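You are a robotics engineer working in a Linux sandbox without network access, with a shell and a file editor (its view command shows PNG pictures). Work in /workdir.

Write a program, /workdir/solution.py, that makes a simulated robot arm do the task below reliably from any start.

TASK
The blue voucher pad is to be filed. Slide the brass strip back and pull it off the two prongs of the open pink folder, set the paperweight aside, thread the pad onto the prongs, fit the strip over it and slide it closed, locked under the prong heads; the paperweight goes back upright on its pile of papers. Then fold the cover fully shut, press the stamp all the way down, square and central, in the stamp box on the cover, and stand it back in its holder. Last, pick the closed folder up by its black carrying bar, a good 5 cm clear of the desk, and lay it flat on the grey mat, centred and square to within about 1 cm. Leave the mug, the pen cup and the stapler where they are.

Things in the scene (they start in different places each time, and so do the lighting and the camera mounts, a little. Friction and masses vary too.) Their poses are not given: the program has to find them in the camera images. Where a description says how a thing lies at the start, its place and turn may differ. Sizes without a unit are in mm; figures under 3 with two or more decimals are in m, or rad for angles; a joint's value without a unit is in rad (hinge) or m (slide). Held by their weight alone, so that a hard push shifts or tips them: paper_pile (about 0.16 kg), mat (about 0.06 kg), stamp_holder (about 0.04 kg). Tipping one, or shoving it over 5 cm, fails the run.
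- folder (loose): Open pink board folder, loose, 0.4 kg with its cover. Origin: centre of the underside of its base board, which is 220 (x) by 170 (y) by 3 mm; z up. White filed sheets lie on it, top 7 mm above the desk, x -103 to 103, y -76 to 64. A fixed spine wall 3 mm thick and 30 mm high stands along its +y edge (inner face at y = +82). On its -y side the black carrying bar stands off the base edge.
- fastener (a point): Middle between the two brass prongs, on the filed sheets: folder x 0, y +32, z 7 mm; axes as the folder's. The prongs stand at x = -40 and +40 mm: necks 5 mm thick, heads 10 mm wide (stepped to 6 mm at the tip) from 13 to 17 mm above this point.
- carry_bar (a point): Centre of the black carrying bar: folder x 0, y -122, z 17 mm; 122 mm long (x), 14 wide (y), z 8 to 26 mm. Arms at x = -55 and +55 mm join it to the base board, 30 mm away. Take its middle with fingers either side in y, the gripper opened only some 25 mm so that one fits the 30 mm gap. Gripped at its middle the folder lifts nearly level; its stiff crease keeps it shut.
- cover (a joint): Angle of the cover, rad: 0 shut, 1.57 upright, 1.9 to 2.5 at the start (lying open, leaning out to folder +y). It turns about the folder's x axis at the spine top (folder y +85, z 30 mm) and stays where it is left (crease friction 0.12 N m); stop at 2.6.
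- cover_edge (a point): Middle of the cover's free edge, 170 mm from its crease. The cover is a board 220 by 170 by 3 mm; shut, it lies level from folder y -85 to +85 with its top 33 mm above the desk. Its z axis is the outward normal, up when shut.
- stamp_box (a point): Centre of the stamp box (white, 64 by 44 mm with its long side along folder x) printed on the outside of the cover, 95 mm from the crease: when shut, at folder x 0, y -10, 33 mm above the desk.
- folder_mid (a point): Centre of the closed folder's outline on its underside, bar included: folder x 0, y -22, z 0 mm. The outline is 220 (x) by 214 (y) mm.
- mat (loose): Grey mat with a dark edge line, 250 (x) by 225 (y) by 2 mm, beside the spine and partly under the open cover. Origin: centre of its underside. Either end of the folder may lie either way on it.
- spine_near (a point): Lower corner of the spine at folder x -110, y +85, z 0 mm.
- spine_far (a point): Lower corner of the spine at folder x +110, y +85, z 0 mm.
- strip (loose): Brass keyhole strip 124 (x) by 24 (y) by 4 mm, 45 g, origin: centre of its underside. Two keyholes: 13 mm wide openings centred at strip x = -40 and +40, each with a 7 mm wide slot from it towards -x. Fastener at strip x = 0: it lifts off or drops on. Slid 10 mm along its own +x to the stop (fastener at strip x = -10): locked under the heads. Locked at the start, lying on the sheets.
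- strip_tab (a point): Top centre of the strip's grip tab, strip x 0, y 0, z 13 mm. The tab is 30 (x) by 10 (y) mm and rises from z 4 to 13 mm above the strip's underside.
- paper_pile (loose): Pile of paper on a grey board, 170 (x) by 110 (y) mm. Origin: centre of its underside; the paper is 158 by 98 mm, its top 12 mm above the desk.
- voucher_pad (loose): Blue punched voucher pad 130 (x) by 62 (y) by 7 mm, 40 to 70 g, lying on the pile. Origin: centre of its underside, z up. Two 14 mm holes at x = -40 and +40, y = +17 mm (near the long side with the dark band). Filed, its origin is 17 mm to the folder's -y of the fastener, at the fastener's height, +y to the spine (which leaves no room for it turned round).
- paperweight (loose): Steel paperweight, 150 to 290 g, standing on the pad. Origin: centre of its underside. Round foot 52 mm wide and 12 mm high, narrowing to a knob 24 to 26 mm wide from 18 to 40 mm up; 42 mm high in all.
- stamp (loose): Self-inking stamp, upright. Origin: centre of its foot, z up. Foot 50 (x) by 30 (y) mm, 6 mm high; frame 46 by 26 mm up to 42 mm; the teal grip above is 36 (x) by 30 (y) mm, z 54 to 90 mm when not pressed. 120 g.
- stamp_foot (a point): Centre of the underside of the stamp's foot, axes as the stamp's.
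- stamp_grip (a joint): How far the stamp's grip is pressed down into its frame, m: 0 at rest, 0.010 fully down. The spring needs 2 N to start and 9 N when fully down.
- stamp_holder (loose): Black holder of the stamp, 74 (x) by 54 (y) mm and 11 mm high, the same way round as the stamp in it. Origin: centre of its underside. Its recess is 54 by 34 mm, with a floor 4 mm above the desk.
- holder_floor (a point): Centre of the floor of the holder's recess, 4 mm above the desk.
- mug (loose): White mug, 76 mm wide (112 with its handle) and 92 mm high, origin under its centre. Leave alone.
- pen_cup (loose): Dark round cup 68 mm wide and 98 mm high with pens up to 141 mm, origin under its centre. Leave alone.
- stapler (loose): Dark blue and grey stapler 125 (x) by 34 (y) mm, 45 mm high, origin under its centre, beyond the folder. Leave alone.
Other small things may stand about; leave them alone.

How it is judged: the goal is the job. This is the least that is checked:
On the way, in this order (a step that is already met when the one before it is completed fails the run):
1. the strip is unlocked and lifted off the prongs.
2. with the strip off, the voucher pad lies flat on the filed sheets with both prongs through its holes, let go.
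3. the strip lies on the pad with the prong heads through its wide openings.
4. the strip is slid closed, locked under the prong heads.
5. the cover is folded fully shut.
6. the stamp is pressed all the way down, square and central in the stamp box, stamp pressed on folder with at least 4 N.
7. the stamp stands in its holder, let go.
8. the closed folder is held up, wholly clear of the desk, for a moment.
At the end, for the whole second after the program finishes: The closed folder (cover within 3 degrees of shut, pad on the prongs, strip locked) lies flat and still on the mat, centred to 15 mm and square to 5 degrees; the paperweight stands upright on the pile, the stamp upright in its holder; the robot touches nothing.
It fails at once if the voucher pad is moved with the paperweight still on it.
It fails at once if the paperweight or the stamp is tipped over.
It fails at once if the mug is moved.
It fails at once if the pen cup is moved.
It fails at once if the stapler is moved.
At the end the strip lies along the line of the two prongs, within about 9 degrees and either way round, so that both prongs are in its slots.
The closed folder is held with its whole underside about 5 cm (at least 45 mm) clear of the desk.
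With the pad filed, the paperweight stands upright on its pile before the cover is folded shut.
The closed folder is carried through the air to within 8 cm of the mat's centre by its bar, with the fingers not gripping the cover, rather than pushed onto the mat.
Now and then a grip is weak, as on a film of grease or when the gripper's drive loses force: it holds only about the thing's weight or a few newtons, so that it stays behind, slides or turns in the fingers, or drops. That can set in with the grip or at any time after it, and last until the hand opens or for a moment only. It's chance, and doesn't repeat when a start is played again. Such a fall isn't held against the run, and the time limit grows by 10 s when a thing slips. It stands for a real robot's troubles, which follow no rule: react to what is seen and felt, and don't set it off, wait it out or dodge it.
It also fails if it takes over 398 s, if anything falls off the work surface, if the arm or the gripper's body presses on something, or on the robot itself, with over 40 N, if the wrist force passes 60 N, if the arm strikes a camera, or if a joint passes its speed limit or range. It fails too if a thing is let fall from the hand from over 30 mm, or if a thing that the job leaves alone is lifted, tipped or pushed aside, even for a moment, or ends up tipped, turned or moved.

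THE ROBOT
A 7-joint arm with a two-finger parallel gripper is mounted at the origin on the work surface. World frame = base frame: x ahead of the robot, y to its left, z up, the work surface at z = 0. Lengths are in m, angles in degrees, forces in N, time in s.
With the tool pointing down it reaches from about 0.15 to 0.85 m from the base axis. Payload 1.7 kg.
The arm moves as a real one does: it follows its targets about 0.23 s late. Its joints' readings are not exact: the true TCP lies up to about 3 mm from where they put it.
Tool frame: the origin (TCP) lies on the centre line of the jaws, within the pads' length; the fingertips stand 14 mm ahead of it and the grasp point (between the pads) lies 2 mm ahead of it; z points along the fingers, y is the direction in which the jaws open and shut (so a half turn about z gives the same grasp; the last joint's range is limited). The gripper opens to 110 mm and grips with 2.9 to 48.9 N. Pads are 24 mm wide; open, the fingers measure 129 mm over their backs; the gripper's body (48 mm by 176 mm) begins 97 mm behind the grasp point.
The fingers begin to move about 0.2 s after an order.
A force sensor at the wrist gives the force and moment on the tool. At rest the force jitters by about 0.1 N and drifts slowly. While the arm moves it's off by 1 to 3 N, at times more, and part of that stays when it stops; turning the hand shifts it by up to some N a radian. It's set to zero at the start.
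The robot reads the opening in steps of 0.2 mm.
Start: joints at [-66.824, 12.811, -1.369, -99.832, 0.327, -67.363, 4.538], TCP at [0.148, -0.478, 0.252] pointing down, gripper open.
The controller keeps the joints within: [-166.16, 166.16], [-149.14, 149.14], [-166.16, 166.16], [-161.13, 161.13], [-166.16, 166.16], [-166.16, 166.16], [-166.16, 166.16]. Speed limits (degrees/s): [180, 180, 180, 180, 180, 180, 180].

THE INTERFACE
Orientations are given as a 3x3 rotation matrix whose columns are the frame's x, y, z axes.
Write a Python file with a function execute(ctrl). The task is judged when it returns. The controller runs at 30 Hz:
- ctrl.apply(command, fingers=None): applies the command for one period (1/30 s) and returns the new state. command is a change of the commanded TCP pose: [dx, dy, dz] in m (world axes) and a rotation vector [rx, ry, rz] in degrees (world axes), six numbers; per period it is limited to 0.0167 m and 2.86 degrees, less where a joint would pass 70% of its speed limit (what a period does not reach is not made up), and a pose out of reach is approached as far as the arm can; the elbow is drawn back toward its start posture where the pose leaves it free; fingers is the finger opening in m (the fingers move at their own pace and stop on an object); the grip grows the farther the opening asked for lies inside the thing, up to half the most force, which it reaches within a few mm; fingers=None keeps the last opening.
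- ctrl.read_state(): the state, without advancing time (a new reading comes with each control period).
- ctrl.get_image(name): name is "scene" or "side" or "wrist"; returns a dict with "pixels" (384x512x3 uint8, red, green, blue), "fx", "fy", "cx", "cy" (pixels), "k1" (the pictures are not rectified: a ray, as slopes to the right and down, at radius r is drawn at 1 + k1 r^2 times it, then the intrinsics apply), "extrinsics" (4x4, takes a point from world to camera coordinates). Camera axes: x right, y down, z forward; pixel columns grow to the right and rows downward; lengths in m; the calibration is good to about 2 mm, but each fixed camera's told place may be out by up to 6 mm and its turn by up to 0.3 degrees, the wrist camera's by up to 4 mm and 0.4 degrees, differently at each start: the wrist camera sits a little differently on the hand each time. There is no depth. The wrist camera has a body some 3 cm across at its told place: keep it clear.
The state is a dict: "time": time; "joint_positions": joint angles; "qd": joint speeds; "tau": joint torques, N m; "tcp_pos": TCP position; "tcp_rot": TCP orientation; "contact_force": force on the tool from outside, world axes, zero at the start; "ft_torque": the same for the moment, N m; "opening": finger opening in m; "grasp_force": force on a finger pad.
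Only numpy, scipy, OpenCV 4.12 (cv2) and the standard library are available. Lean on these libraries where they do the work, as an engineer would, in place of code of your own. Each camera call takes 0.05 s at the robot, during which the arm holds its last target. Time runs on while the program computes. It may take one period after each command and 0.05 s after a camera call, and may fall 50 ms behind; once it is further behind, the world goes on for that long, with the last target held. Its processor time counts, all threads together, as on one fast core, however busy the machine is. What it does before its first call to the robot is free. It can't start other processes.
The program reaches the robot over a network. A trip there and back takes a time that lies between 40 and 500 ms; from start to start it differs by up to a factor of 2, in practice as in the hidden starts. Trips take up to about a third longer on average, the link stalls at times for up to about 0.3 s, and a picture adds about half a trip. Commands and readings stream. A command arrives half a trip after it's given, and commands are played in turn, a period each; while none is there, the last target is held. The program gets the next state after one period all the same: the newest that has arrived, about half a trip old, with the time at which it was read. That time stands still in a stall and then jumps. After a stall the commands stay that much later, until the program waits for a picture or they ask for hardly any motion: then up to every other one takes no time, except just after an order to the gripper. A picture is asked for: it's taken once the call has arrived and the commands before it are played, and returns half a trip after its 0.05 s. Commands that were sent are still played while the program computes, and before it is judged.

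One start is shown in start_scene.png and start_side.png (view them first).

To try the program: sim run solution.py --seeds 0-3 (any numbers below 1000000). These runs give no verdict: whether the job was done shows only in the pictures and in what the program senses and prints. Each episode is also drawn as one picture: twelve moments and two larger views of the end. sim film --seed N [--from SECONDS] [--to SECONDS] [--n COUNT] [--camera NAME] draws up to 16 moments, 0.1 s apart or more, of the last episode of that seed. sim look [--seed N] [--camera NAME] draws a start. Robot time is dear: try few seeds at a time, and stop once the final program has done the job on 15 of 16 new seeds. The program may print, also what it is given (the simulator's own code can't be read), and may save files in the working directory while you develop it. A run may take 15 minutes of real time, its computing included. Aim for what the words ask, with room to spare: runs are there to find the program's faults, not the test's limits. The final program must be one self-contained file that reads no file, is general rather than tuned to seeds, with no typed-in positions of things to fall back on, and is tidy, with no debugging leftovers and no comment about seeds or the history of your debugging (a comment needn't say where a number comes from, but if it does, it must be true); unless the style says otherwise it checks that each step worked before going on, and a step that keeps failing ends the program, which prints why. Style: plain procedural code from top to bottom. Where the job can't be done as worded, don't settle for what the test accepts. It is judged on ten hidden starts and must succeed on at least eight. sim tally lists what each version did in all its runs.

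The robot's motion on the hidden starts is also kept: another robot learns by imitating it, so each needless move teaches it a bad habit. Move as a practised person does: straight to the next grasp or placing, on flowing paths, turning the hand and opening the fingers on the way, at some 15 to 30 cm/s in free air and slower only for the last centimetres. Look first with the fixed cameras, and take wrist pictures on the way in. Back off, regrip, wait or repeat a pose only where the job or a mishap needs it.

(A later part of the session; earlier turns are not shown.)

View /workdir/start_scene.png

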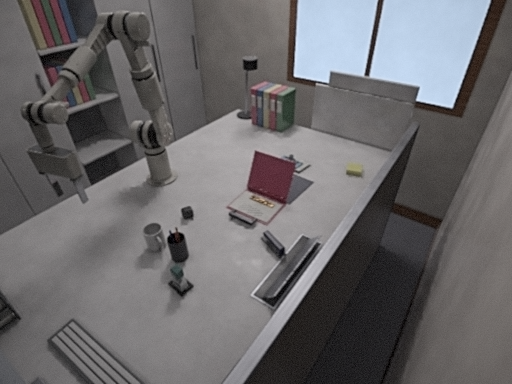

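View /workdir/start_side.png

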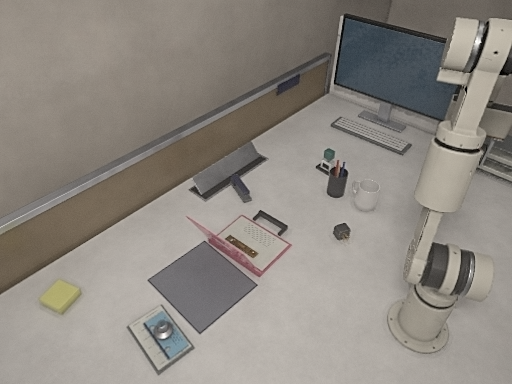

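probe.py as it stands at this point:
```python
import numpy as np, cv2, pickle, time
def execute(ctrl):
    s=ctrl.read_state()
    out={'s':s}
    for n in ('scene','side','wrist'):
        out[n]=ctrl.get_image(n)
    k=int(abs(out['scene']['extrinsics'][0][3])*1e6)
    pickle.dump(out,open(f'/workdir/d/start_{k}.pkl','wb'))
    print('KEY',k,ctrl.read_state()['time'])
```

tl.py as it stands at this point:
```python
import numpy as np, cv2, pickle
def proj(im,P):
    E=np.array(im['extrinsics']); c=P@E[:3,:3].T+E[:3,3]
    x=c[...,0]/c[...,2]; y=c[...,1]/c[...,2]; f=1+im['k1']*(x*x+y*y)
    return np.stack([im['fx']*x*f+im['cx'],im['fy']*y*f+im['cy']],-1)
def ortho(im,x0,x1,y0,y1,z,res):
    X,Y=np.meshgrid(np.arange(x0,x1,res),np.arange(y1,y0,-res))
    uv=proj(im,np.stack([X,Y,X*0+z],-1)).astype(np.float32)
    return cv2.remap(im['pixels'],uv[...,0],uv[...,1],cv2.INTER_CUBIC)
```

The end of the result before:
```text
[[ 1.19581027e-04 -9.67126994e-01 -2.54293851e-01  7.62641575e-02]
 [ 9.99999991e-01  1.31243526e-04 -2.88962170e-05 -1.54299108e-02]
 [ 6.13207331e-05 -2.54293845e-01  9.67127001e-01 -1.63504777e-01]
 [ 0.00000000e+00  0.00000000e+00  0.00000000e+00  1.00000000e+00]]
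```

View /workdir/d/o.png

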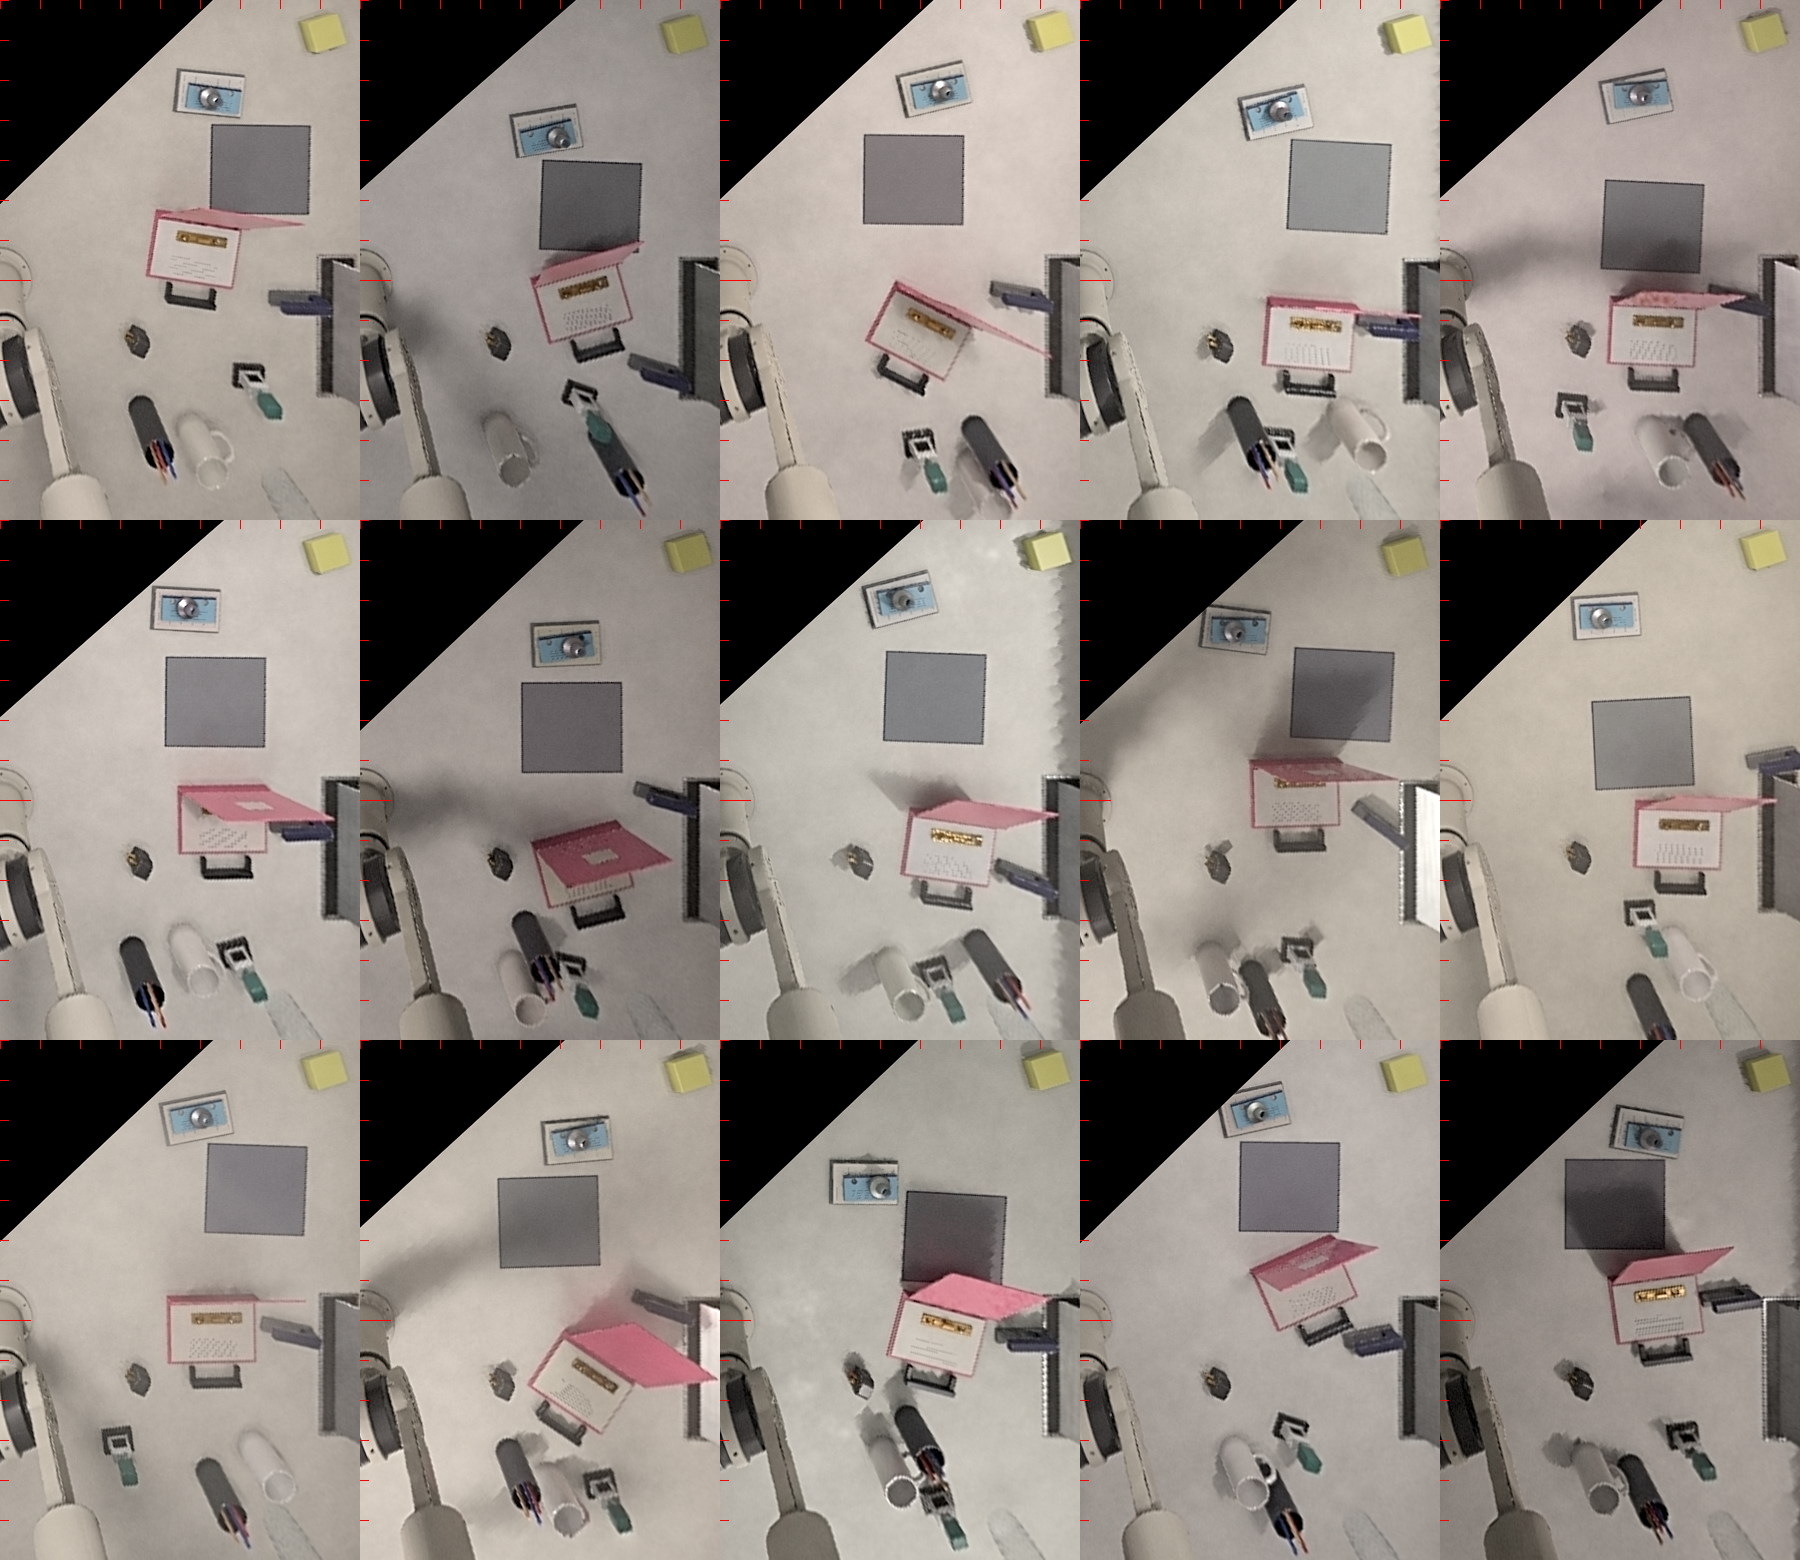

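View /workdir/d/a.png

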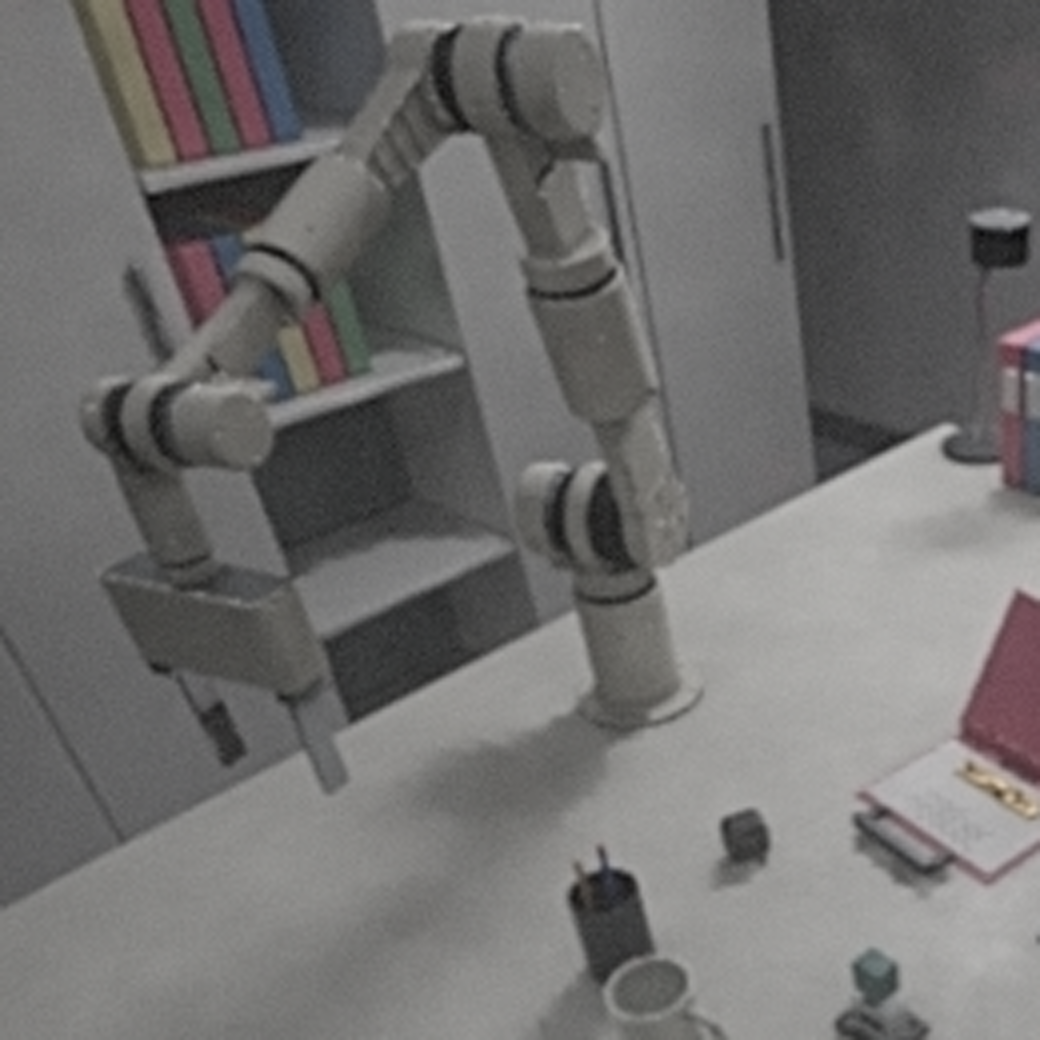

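```bash
cd /workdir; cat > probe.py <<'E'
import numpy as np, cv2, pickle
from scipy.spatial.transform import Rotation as Rot
def execute(ctrl):
    s=ctrl.read_state(); P=[s['tcp_pos'].copy(),Rot.from_matrix(s['tcp_rot'])]
    log=[];pics=[]
    def step(p,R,f=None):
        s=ctrl.apply(np.r_[p-P[0],(R*P[1].inv()).as_rotvec(degrees=True)],f); P[0]=p;P[1]=R
        log.append((p.copy(),s)); return s
    def go(p,yaw,f=None,v=.2):
        p=np.array(p);R=Rot.from_euler('xz',[180,yaw],degrees=True);p0,R0=P
        w=(R*R0.inv()).as_rotvec()
        n=int(30*max(np.linalg.norm(p-p0)/v*1.5,np.linalg.norm(w)/.6,.4))
        for i in range(1,n+1):
            u=i/n;u=u*u*(3-2*u); step(p0+(p-p0)*u,Rot.from_rotvec(w*u)*R0,f)
    def wait(t,f=None):
        for i in range(int(t*30)): step(P[0],P[1],f)
    def pic(n):
        im=ctrl.get_image('wrist'); pics.append((n,im,ctrl.read_state(),P[0].copy()))
    pic('start')
    go([.6,-.25,.2],0);pic('stamp_mov');wait(.6);pic('stamp')
    go([.61,-.25,.13],0);wait(.5);pic('stamp2')
    go([.49,.04,.2],-7);wait(.5);pic('f1')
    go([.50,.08,.09],-7,.03);pic('f2mov');wait(.6);pic('f2')
    go([.50,.095,.05],-7,.02);wait(.5);pic('f3')
    go([.50,.03,.05],-7,.0);wait(.5);pic('f4')
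    go([.495,.03,.028],-7,.0);wait(.5)
    print('touch',len(log))
    f0=log[-1][1]['contact_force'][2]
    for i in range(200):
        s=step(P[0]-[0,0,.004/30],P[1])
        if s['contact_force'][2]-f0>6:break
    wait(.8);print('end',len(log))
    go([.49,.03,.27],-7,.08)
    go([.52,.45,.25],0);wait(.5);pic('p1')
    go([.52,.46,.12],0);wait(.5);pic('p2')
    go([.52,.46,.07],0);wait(.5);pic('p3')
    pickle.dump((log,pics),open('/workdir/d/probe0.pkl','wb'))
E
sim run probe.py --seeds 0; python3 - <<'E'
from tl import *
log,pics=pickle.load(open('d/probe0.pkl','rb'))
ims=[p[1]['pixels'][...,::-1] for p in pics]
cv2.imwrite('d/a.png',np.vstack([np.hstack(ims[r*3:r*3+3]) for r in range(4)]))
np.set_printoptions(precision=2,suppress=True,linewidth=200)
for n,im,s,p in pics:
    T=np.eye(4);T[:3,:3]=s['tcp_rot'];T[:3,3]=s['tcp_pos']
    print(n,s['time'],(np.linalg.inv(T)@np.linalg.inv(im['extrinsics']))[:3,3]*1e3,(s['tcp_pos']-p)*1e3,s['contact_force'],s['opening'],list(im.keys()) if n=='start' else '')
for i,(p,s) in enumerate(log):
    if i<140 and i%4==0 or 490<i<720 and i%3==0: print(i,round(s['time'],2),p*1e3,s['tcp_pos']*1e3,s['contact_force'],s['opening'])
E
```

View /workdir/d/a.png

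```text
seed 0: ran (29.34 s)
  peaks (forces smoothed over 0.04 s; joint_speed as a share of its limit): {'wrist_N': 22.86, 'joint_speed': 0.15}
  printed:
    touch 376
    end 463
seed 0 drawn, picture: /workdir/pics/film_19_0.png
1 run
start 0.25 [  76.24  -15.44 -163.46] [-0.   -0.04  0.02] [-0.1  -0.18  0.03] 0.11039 ['pixels', 'fx', 'fy', 'cx', 'cy', 'k1', 'extrinsics']
stamp_mov 4.4167 [  73.03  -13.51 -163.88] [-1.9  -1.27  0.33] [-5.6  -2.34 -0.16] 0.11039 
stamp 5.375 [  76.23  -15.41 -163.53] [-0.21 -0.01 -0.02] [-5.59 -2.48 -0.04] 0.11039 
stamp2 6.7333 [  76.51  -15.33 -164.28] [-0.67  0.01 -0.  ] [-5.32 -2.5   0.27] 0.11039 
f1 10.0333 [  76.41  -15.34 -163.15] [-0.61 -0.39  0.07] [-5.   -2.06 -0.21] 0.11039 
f2mov 11.275 [  75.81  -10.34 -177.46] [-1.06 -1.9   5.32] [-5.62 -1.89 -0.23] 0.030046 
f2 12.225 [  75.91  -15.28 -163.2 ] [-0.31 -0.19 -0.11] [-5.18 -1.76  0.01] 0.030046 
f3 13.4917 [  76.42  -15.44 -163.88] [-0.07 -0.32  0.3 ] [-5.46 -1.94  0.09] 0.01992 
f4 14.8167 [  76.22  -16.14 -163.4 ] [-0.09  0.07  0.04] [-5.16 -1.95 -0.1 ] 0.000498 
p1 24.675 [  76.26  -15.32 -163.55] [-0.01 -0.16  0.1 ] [-5.06 -2.62  0.22] 0.080012 
p2 26.5 [  76.35  -15.41 -163.92] [ 0.14 -0.1   0.46] [-5.57 -2.55  0.24] 0.080012 
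p3 27.9417 [  76.37  -15.46 -163.83] [ 0.05 -0.18  0.19] [-5.54 -2.64  0.12] 0.080012 
0 0.27 [ 147.78 -477.57  252.44] [ 147.7  -477.66  252.46] [-0.01 -0.1  -0.02] 0.11039
4 0.41 [ 150.21 -476.35  252.15] [ 147.65 -477.67  252.47] [-0.21 -0.11  0.04] 0.11039
8 0.56 [ 155.69 -473.59  251.52] [ 147.68 -477.66  252.47] [-0.25 -0.06  0.09] 0.11039
12 0.68 [ 163.98 -469.42  250.56] [ 147.73 -477.64  252.51] [-0.31 -0.12  0.08] 0.11039
16 0.81 [ 174.85 -463.95  249.3 ] [ 149.74 -477.16  252.86] [-0.45 -0.26  0.04] 0.11039
20 0.96 [ 188.07 -457.3   247.76] [ 155.71 -474.01  251.95] [-0.77 -0.26  0.08] 0.11039
24 1.09 [ 203.4  -449.58  245.99] [ 163.51 -469.93  250.82] [-0.52  0.11  0.  ] 0.11039
28 1.23 [ 220.6  -440.93  243.99] [ 173.14 -465.04  249.62] [-0.38 -0.06  0.05] 0.11039
32 1.35 [ 239.44 -431.44  241.81] [ 184.66 -459.25  248.23] [-0.99  0.23 -0.64] 0.11039
36 1.48 [ 259.69 -421.25  239.46] [ 198.23 -452.51  246.65] [-1.02  0.13  0.01] 0.11039
40 1.62 [ 281.12 -410.47  236.98] [ 216.85 -443.24  244.53] [-1.1   0.5   0.64] 0.11039
44 1.76 [ 303.48 -399.22  234.38] [ 235.11 -434.07  242.43] [-1.54  0.26 -0.63] 0.11039
48 1.89 [ 326.54 -387.61  231.71] [ 254.95 -424.22  240.82] [-1.01  0.17  0.19] 0.11039
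52 2.02 [ 350.07 -375.77  228.98] [ 274.66 -414.38  238.58] [-2.   -0.1   0.16] 0.11039
56 2.16 [ 373.84 -363.81  226.22] [ 297.44 -402.02  234.77] [-2.86  0.22 -0.46] 0.11039
60 2.29 [ 397.61 -351.85  223.47] [ 320.25 -390.77  232.  ] [-2.29  0.37  0.14] 0.11039
64 2.42 [ 421.14 -340.01  220.74] [ 342.37 -380.1   229.71] [-2.72 -0.12 -0.19] 0.11039
68 2.56 [ 444.2  -328.4   218.07] [ 367.57 -367.61  226.93] [-3.23 -0.34  0.38] 0.11039
72 2.67 [ 466.56 -317.15  215.47] [ 388.35 -357.24  224.55] [-3.24 -0.2  -0.37] 0.11039
76 2.83 [ 487.99 -306.37  212.99] [ 415.12 -344.16  221.51] [-3.92 -0.3   0.06] 0.11039
80 2.94 [ 508.24 -296.18  210.64] [ 435.29 -333.92  219.19] [-3.27 -0.32 -0.14] 0.11039
84 3.09 [ 527.08 -286.7   208.46] [ 460.53 -321.08  216.27] [-4.12  0.04  0.2 ] 0.11039
88 3.23 [ 544.28 -278.04  206.46] [ 482.04 -310.13  213.77] [-4.45 -2.01  0.23] 0.11039
92 3.35 [ 559.61 -270.33  204.68] [ 501.24 -300.36  211.54] [-4.87 -2.2   0.19] 0.11039
96 3.48 [ 572.82 -263.68  203.15] [ 520.46 -290.62  209.32] [-4.83 -1.03 -0.25] 0.11039
100 3.62 [ 583.7  -258.2   201.89] [ 538.1  -281.66  207.25] [-5.25 -1.99 -0.75] 0.11039
104 3.76 [ 591.99 -254.03  200.93] [ 554.84 -273.1   205.26] [-4.85 -2.09  0.22] 0.11039
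108 3.89 [ 597.47 -251.28  200.29] [ 568.52 -266.15  203.67] [-4.96 -2.05 -0.54] 0.11039
112 4.03 [ 599.9  -250.05  200.01] [ 579.96 -260.31  202.35] [-5.5  -1.83  0.01] 0.11039
116 4.53 [ 600. -250.  200.] [ 599.1  -250.67  200.15] [-5.45 -2.28 -0.08] 0.11039
120 4.66 [ 600. -250.  200.] [ 599.6  -250.36  200.17] [-5.53 -2.65  0.07] 0.11039
124 4.78 [ 600. -250.  200.] [ 599.79 -250.27  200.15] [-5.68 -2.73 -0.  ] 0.11039
128 4.92 [ 600. -250.  200.] [ 599.82 -250.26  200.08] [-5.64 -2.69 -0.12] 0.11039
132 5.4 [ 600.13 -250.    199.11] [ 599.76 -250.1   200.02] [-5.69 -2.49 -0.19] 0.11039
136 5.54 [ 602.59 -250.    181.85] [ 599.75 -249.95  200.02] [-5.59 -2.75 -0.2 ] 0.11039
492 19.62 [492.23  30.   158.19] [493.96  30.26  76.63] [-4.86 -1.71 -0.38] 0.079182
495 19.72 [491.84  30.   177.98] [493.65  30.25  93.54] [-5.64 -2.1  -0.12] 0.079846
498 19.8 [491.46  30.   197.  ] [493.44  30.28 108.77] [-5.44 -1.56 -0.29] 0.080012
501 19.91 [491.1   30.   214.78] [493.15  30.32 129.61] [-5.29 -2.37 -0.12] 0.080012
504 19.99 [490.78  30.   230.88] [492.89  30.3  146.04] [-4.6  -2.06 -0.  ] 0.080012
507 20.11 [490.5   30.   244.81] [492.47  30.36 168.95] [-4.41 -2.83 -0.08] 0.080012
510 20.22 [490.28  30.   256.13] [492.04  30.39 189.62] [-5.71 -2.21  0.27] 0.080012
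513 20.31 [490.11  30.   264.37] [491.7   30.27 206.21] [-4.97 -1.44 -0.22] 0.080012
516 20.42 [490.02  30.   269.06] [491.3   30.06 224.16] [-4.89 -1.79  0.05] 0.080012
519 20.52 [490.01  30.14 269.99] [490.92  29.88 238.7 ] [-5.61 -2.18  0.32] 0.080012
522 20.62 [490.16  32.22 269.89] [490.59  29.63 250.76] [-4.71 -2.04 -0.14] 0.080012
525 20.71 [490.47  36.64 269.68] [490.37  29.87 259.04] [-4.93 -1.88 -0.34] 0.080012
528 20.81 [490.95  43.25 269.37] [490.21  30.28 264.83] [-5.54 -2.06  0.23] 0.080012
531 20.9 [491.56  51.88 268.96] [490.06  30.53 267.43] [-5.09 -2.07 -0.16] 0.080012
534 21.01 [492.31  62.36 268.46] [490.06  31.58 268.61] [-5.39 -2.14 -0.13] 0.080012
537 21.12 [493.18  74.54 267.88] [490.32  35.42 269.15] [-4.88 -1.99 -0.18] 0.080012
540 21.22 [494.16  88.25 267.23] [490.78  41.52 269.65] [-4.44 -2.6   0.54] 0.080012
543 21.32 [495.24 103.32 266.51] [491.43  49.69 269.64] [-5.4  -1.82 -0.31] 0.080012
546 21.41 [496.4  119.6  265.73] [492.07  58.74 269.09] [-5.22 -1.4   0.32] 0.080012
549 21.49 [497.64 136.91 264.91] [492.73  68.19 268.48] [-5.58 -2.22 -0.22] 0.080012
552 21.61 [498.94 155.09 264.04] [493.86  83.16 267.6 ] [-5.21 -1.84 -0.16] 0.080012
555 21.71 [500.29 173.99 263.14] [495.04  97.57 266.85] [-5.4  -2.44 -0.24] 0.080012
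558 21.82 [501.67 193.43 262.22] [496.47 114.54 266.02] [-4.42 -1.97  0.08] 0.080012
561 21.89 [503.09 213.26 261.27] [497.36 127.06 265.41] [-5.16 -2.74 -0.11] 0.080012
564 22.01 [504.52 233.3  260.32] [498.88 147.58 264.45] [-5.06 -1.73  0.33] 0.080012
567 22.09 [505.96 253.4  259.36] [499.99 162.9  263.72] [-5.15 -2.63  0.39] 0.080012
570 22.15 [507.38 273.38 258.41] [500.82 173.87 263.18] [-5.28 -2.12 -0.45] 0.080012
573 22.15 [508.79 293.1  257.47] [500.82 173.87 263.18] [-5.28 -2.12 -0.45] 0.080012
576 22.41 [510.17 312.38 256.55] [504.45 223.98 260.8 ] [-5.22 -1.64 -0.15] 0.080012
579 22.52 [511.5  331.05 255.66] [504.99 237.99 259.87] [-5.32 -1.08  0.21] 0.080012
582 22.62 [512.78 348.97 254.81] [505.55 245.86 259.56] [-6.06 -3.19  0.34] 0.080012
585 22.7 [514.   365.95 254.  ] [506.7  256.82 259.46] [-5.3  -2.5   0.42] 0.080012
588 22.81 [515.13 381.84 253.25] [508.25 275.82 258.73] [-5.62 -2.38 -0.17] 0.080012
591 22.92 [516.18 396.48 252.55] [509.59 296.24 257.54] [-5.52 -2.19  0.72] 0.080012
594 23.02 [517.12 409.7  251.92] [510.79 315.03 256.49] [-6.05 -1.77  0.15] 0.080012
597 23.12 [517.95 421.33 251.37] [512.07 333.29 255.57] [-5.62 -1.93  0.09] 0.080012
600 23.22 [518.66 431.21 250.89] [513.3  350.88 254.77] [-5.47 -2.22  0.23] 0.080012
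603 23.29 [519.23 439.19 250.51] [514.15 363.44 254.18] [-5.26 -2.11  0.35] 0.080012
606 23.42 [519.65 445.08 250.23] [515.52 383.04 253.22] [-5.4  -2.04  0.21] 0.080012
609 23.5 [519.91 448.74 250.06] [516.39 395.04 252.71] [-5.49 -1.68 -0.38] 0.080012
612 23.6 [520. 450. 250.] [517.22 408.16 252.05] [-4.87 -2.31  0.12] 0.080012
615 23.7 [520. 450. 250.] [518.03 419.71 251.49] [-6.09 -2.32  0.32] 0.080012
618 23.81 [520. 450. 250.] [518.72 430.19 250.93] [-4.94 -2.18 -0.07] 0.080012
621 23.92 [520. 450. 250.] [519.3  438.45 250.55] [-5.23 -2.69 -0.23] 0.080012
624 24.01 [520. 450. 250.] [519.54 443.62 250.3 ] [-5.71 -2.4   0.15] 0.080012
627 24.06 [520. 450. 250.] [519.5  445.79 250.17] [-5.45 -2.34 -0.4 ] 0.080012
630 24.77 [520.   450.3  246.11] [519.94 449.88 250.03] [-5.53 -2.5   0.23] 0.080012
633 24.88 [520.   451.11 235.61] [519.93 449.9  250.  ] [-5.44 -2.55  0.09] 0.080012
636 24.97 [520.   452.29 220.21] [519.89 449.93 250.  ] [-5.45 -2.45  0.31] 0.080012
639 25.07 [520.   453.72 201.64] [520.06 450.07 249.5 ] [-5.34 -2.74  0.42] 0.080012
642 25.18 [520.   455.26 181.64] [520.69 450.92 245.68] [-5.57 -2.8   0.77] 0.080012
645 25.28 [520.   456.78 161.92] [520.47 451.51 234.92] [-5.34 -2.96  0.92] 0.080012
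648 25.38 [520.   458.14 144.22] [520.34 452.38 221.82] [-5.68 -2.64  0.75] 0.080012
651 25.48 [520.   459.21 130.26] [520.14 453.72 203.1 ] [-5.27 -2.24  0.31] 0.080012
654 25.57 [520.   459.86 121.77] [519.99 454.98 186.16] [-4.86 -2.82 -0.14] 0.080012
657 25.68 [520. 460. 120.] [519.78 456.55 166.47] [-6.4  -2.36  0.07] 0.080012
660 25.78 [520. 460. 120.] [519.47 457.78 149.76] [-5.4  -1.96 -0.16] 0.080012
663 25.88 [520. 460. 120.] [519.43 458.65 137.27] [-5.53 -2.46 -0.15] 0.080012
666 25.98 [520. 460. 120.] [519.47 459.28 127.91] [-5.92 -2.38 -0.07] 0.080012
669 26.07 [520. 460. 120.] [519.71 459.61 123.42] [-5.34 -2.58  0.07] 0.080012
672 26.54 [520.   460.   119.02] [520.08 459.9  120.37] [-5.39 -2.43  0.17] 0.080012
675 26.64 [520.   460.   107.04] [519.99 459.88 120.16] [-5.43 -2.65 -0.03] 0.080012
678 26.74 [520.   460.    88.81] [519.97 459.89 120.08] [-5.57 -2.53  0.03] 0.080012
681 26.82 [520.  460.   73.7] [520.05 460.01 119.93] [-5.74 -2.78  0.27] 0.080012
684 26.92 [520. 460.  70.] [520.4  460.3  117.69] [-5.46 -2.34  0.53] 0.080012
687 26.92 [520. 460.  70.] [520.4  460.3  117.69] [-5.46 -2.34  0.53] 0.080012
690 27.12 [520. 460.  70.] [519.94 460.16  94.21] [-5.17 -2.32 -0.27] 0.080012
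693 27.23 [520. 460.  70.] [519.01 459.57  81.24] [-5.44 -2.35 -0.97] 0.080012
696 27.34 [520. 460.  70.] [519.43 459.75  75.99] [-5.27 -2.19  0.05] 0.080012
```

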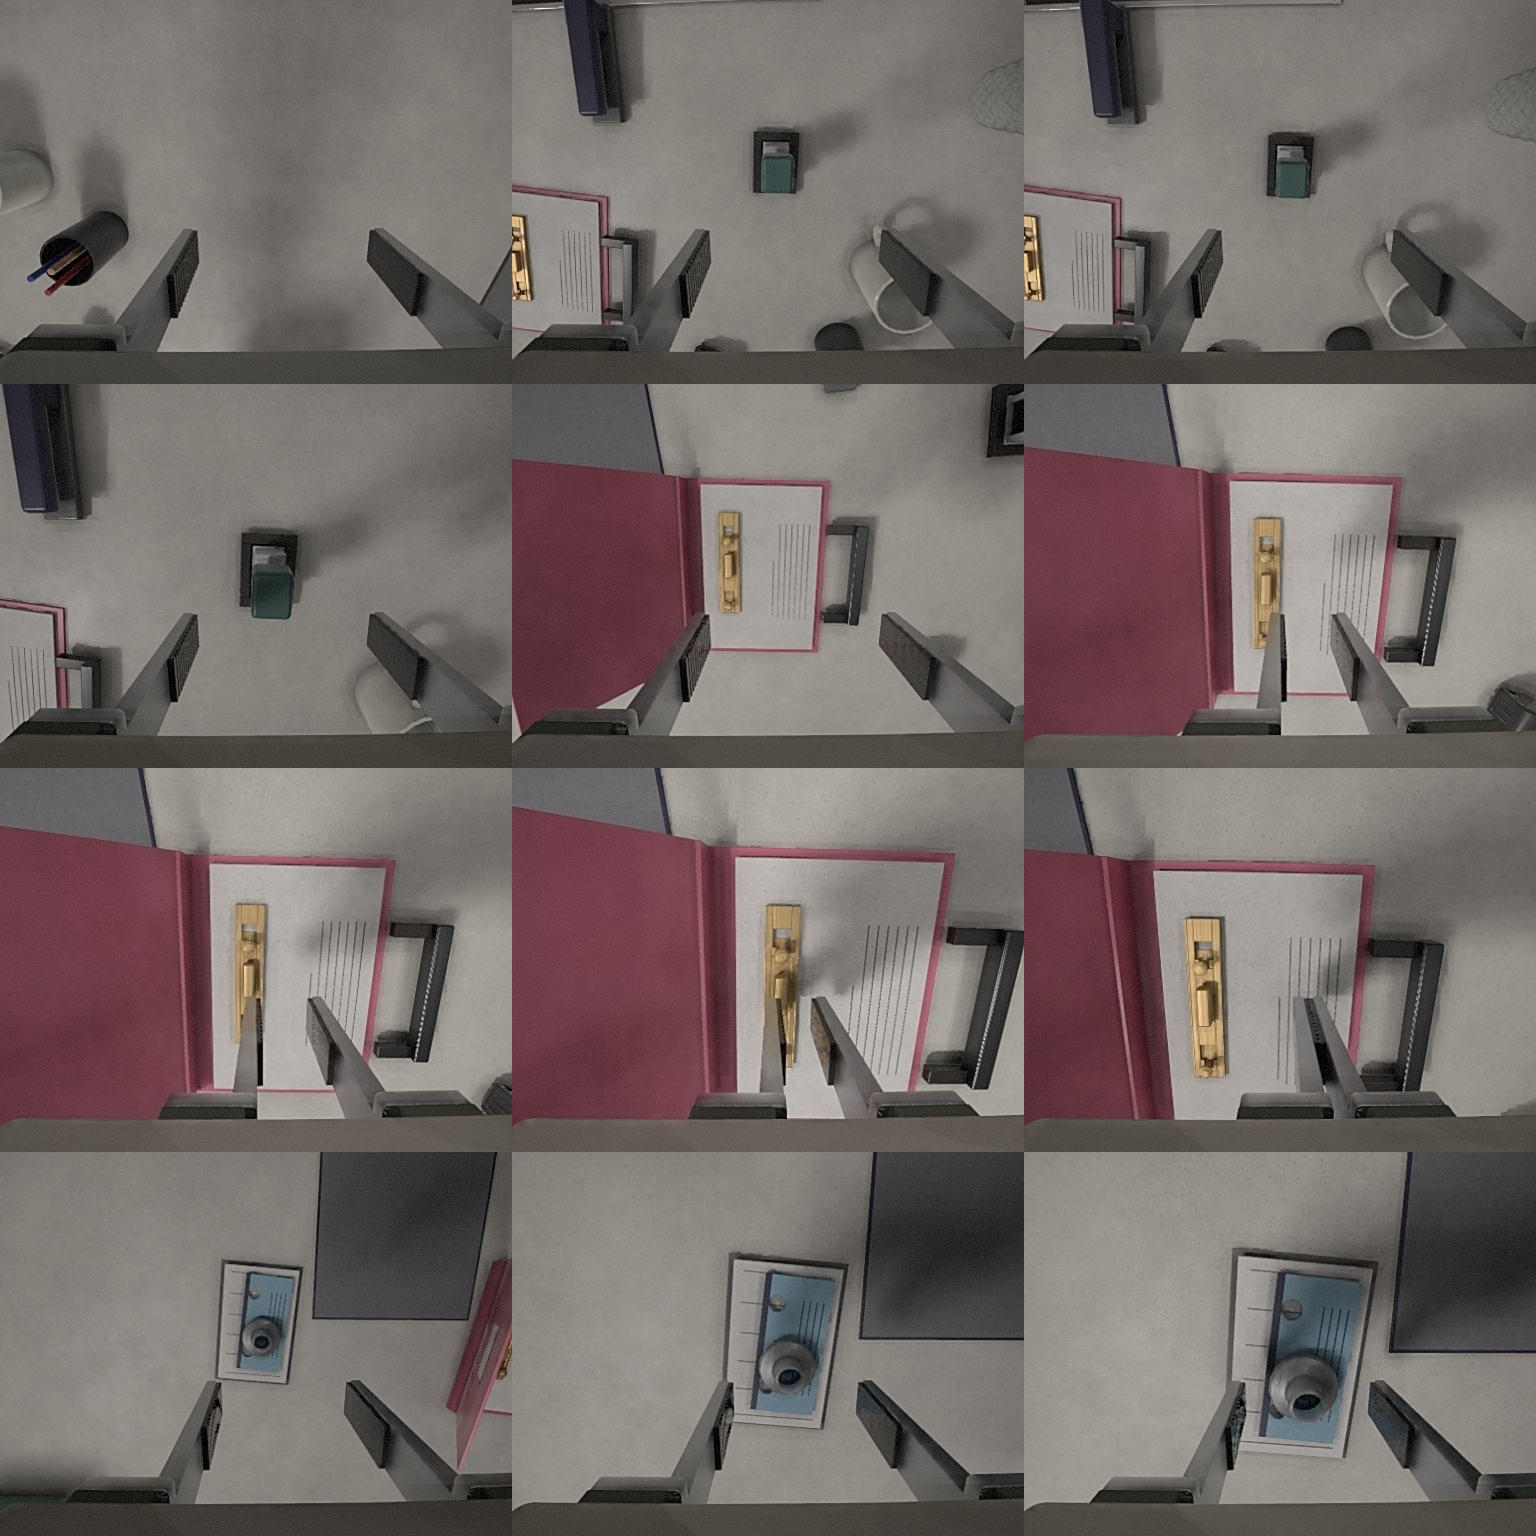

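```bash
cd /workdir; python3 - <<'E'
from tl import *
log,pics=pickle.load(open('d/probe0.pkl','rb'))
np.set_printoptions(precision=2,suppress=True,linewidth=200)
for i,(p,s) in enumerate(log):
    if 405<i<485 and i%2==0: print(i,round(s['time'],2),p*1e3,s['tcp_pos']*1e3,s['contact_force'],s['opening'],s['grasp_force'])
D={n:im for n,im,s,p in pics}
def crop(n,x,y,w=128,h=192,k=4,pts=None):
    im=D[n];o=cv2.resize(im['pixels'][y:y+h,x:x+w,::-1],None,fx=k,fy=k,interpolation=cv2.INTER_CUBIC)
    o=np.clip(o*1.4,0,255).astype(np.uint8)
    return o
a=np.hstack([crop('f4',130,130),crop('p3',200,110),crop('stamp2',205,100)])
b=np.hstack([crop('start',110,192),crop('start',340,192),crop('f3',230,170)])
n,im,s,p=pics[0]
T=np.eye(4);T[:3,:3]=s['tcp_rot'];T[:3,3]=s['tcp_pos']
for sg,x0,off in((-1,110,0),(1,340,512)):
  for P in [(12,55.2,14),(-12,55.2,14),(12,55.2,-10),(12,55.2,-30),(12,64.5,14),(12,64.5,-90)]:
    P=np.array(P)*[1,sg,1]/1e3
    uv=proj(im,T[:3,:3]@P+T[:3,3]); q=((uv-[x0,192]+.5)*4+[off,0]).astype(int); cv2.circle(b,tuple(map(int,q)),3,(0,0,255),-1)
cv2.imwrite('d/a.png',np.vstack([a,b]))
E
```

View /workdir/d/a.png

```text
406 16.74 [495.    30.    23.87] [495.    29.94  25.76] [-5.04 -1.95  0.15] 0.000498 0.0
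408 16.8 [495.   30.   23.6] [495.02  29.91  25.57] [-4.94 -1.86  0.23] 0.000498 0.0
410 16.88 [495.    30.    23.33] [495.05  29.95  25.3 ] [-4.82 -1.97  0.15] 0.000498 0.0
412 16.95 [495.    30.    23.07] [495.01  29.93  25.01] [-4.93 -2.08  0.09] 0.000498 0.0
414 17.02 [495.   30.   22.8] [494.87  29.93  24.72] [-4.96 -1.91  0.1 ] 0.000498 0.0
416 17.07 [495.    30.    22.53] [494.89  29.9   24.53] [-5.01 -2.15  0.05] 0.000498 0.0
418 17.15 [495.    30.    22.27] [494.94  29.91  24.23] [-5.28 -2.11  0.13] 0.000498 0.0
420 17.22 [495.  30.  22.] [494.92  29.88  23.96] [-4.99 -1.99  0.05] 0.000498 0.0
422 17.27 [495.    30.    21.73] [494.97  29.92  23.74] [-4.99 -1.89  0.03] 0.000498 0.0
424 17.35 [495.    30.    21.47] [495.01  29.91  23.46] [-4.99 -2.06 -0.1 ] 0.000498 0.0
426 17.41 [495.   30.   21.2] [495.    29.92  23.21] [-4.87 -2.03 -0.1 ] 0.000498 0.0
428 17.48 [495.    30.    20.93] [495.    29.91  22.95] [-5.01 -1.79 -0.03] 0.000498 0.0
430 17.54 [495.    30.    20.67] [494.94  29.93  22.66] [-5.04 -2.13  0.19] 0.000498 0.0
432 17.62 [495.   30.   20.4] [494.89  29.91  22.34] [-5.1  -2.1  -0.17] 0.000498 0.0
434 17.66 [495.    30.    20.13] [494.9   29.96  22.15] [-5.27 -1.98 -0.04] 0.000498 0.0
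436 17.74 [495.    30.    19.87] [494.94  29.94  21.95] [-5.92 -1.78  4.26] 0.000498 2.107174783568553
438 17.82 [495.   30.   19.6] [494.94  29.92  21.93] [-6.59 -1.72  6.2 ] 0.000498 3.075971786365699
440 17.86 [495.   30.   19.6] [494.89  29.9   21.88] [-6.72 -1.31  7.96] 0.000498 4.099347661322099
442 17.94 [495.   30.   19.6] [494.9   29.91  21.88] [-7.51 -1.38 11.01] 0.000498 5.52066810984897
444 18.02 [495.   30.   19.6] [494.93  29.93  21.86] [-8.29 -1.08 13.54] 0.000498 6.85957549010929
446 18.07 [495.   30.   19.6] [494.93  29.91  21.83] [-8.51 -0.81 15.66] 0.000498 7.746752846734353
448 18.15 [495.   30.   19.6] [494.92  29.89  21.82] [-8.97 -0.88 18.46] 0.000498 9.210386497024956
450 18.22 [495.   30.   19.6] [494.93  29.92  21.8 ] [-9.4  -0.79 20.04] 0.000498 10.015799880567897
452 18.27 [495.   30.   19.6] [494.95  29.91  21.81] [-9.78 -0.65 20.68] 0.000498 10.40126034699938
454 18.35 [495.   30.   19.6] [494.92  29.87  21.8 ] [-9.75 -0.68 21.27] 0.000498 10.702076700400198
456 18.4 [495.   30.   19.6] [494.93  29.91  21.83] [-9.62 -0.66 21.53] 0.000498 10.818743779173019
458 18.48 [495.   30.   19.6] [494.92  29.9   21.79] [-9.68 -0.68 21.87] 0.000498 10.931527254895173
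460 18.53 [495.   30.   19.6] [494.95  29.9   21.81] [-9.67 -0.62 22.03] 0.000498 10.995584830523057
462 18.61 [495.   30.   19.6] [494.91  29.9   21.78] [-9.83 -0.82 22.16] 0.000498 11.057770707991708
464 18.68 [494.98  30.    20.54] [494.94  29.89  21.8 ] [-9.51 -0.59 22.25] 0.000498 11.09656193640376
466 18.73 [494.93  30.    23.25] [494.94  29.94  21.78] [-9.42 -0.35 22.4 ] 0.000498 11.131124732129365
468 18.82 [494.84  30.    27.61] [494.96  29.94  21.81] [-9.9  -0.46 22.34] 0.000498 11.182157423063472
470 18.88 [494.72  30.    33.47] [494.91  29.92  21.78] [-9.95 -0.69 22.24] 0.000498 11.164716980636058
472 18.94 [494.58  30.    40.7 ] [494.96  29.91  21.83] [-9.66 -0.88 21.8 ] 0.000498 10.829784265272338
474 19.02 [494.41  30.    49.17] [494.9   29.91  21.81] [-9.48 -0.91 19.81] 0.000498 9.94658000198549
476 19.06 [494.22  30.    58.73] [495.04  30.01  21.91] [-6.09 -0.67  9.23] 0.0021579999999999998 4.564723262694006
478 19.14 [494.01  30.    69.24] [494.21  30.    22.71] [-5.36 -2.25 -0.52] 0.012782 0.0
480 19.22 [493.78  30.    80.58] [492.93  29.75  26.13] [-5.53 -1.71 -0.17] 0.024402 0.0
482 19.28 [493.54  30.    92.6 ] [493.16  29.72  31.57] [-5.68 -1.96 -0.66] 0.035026 0.0
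484 19.34 [493.29  30.   105.17] [493.57  29.79  37.71] [-5.22 -2.2  -1.2 ] 0.044488 0.0
```

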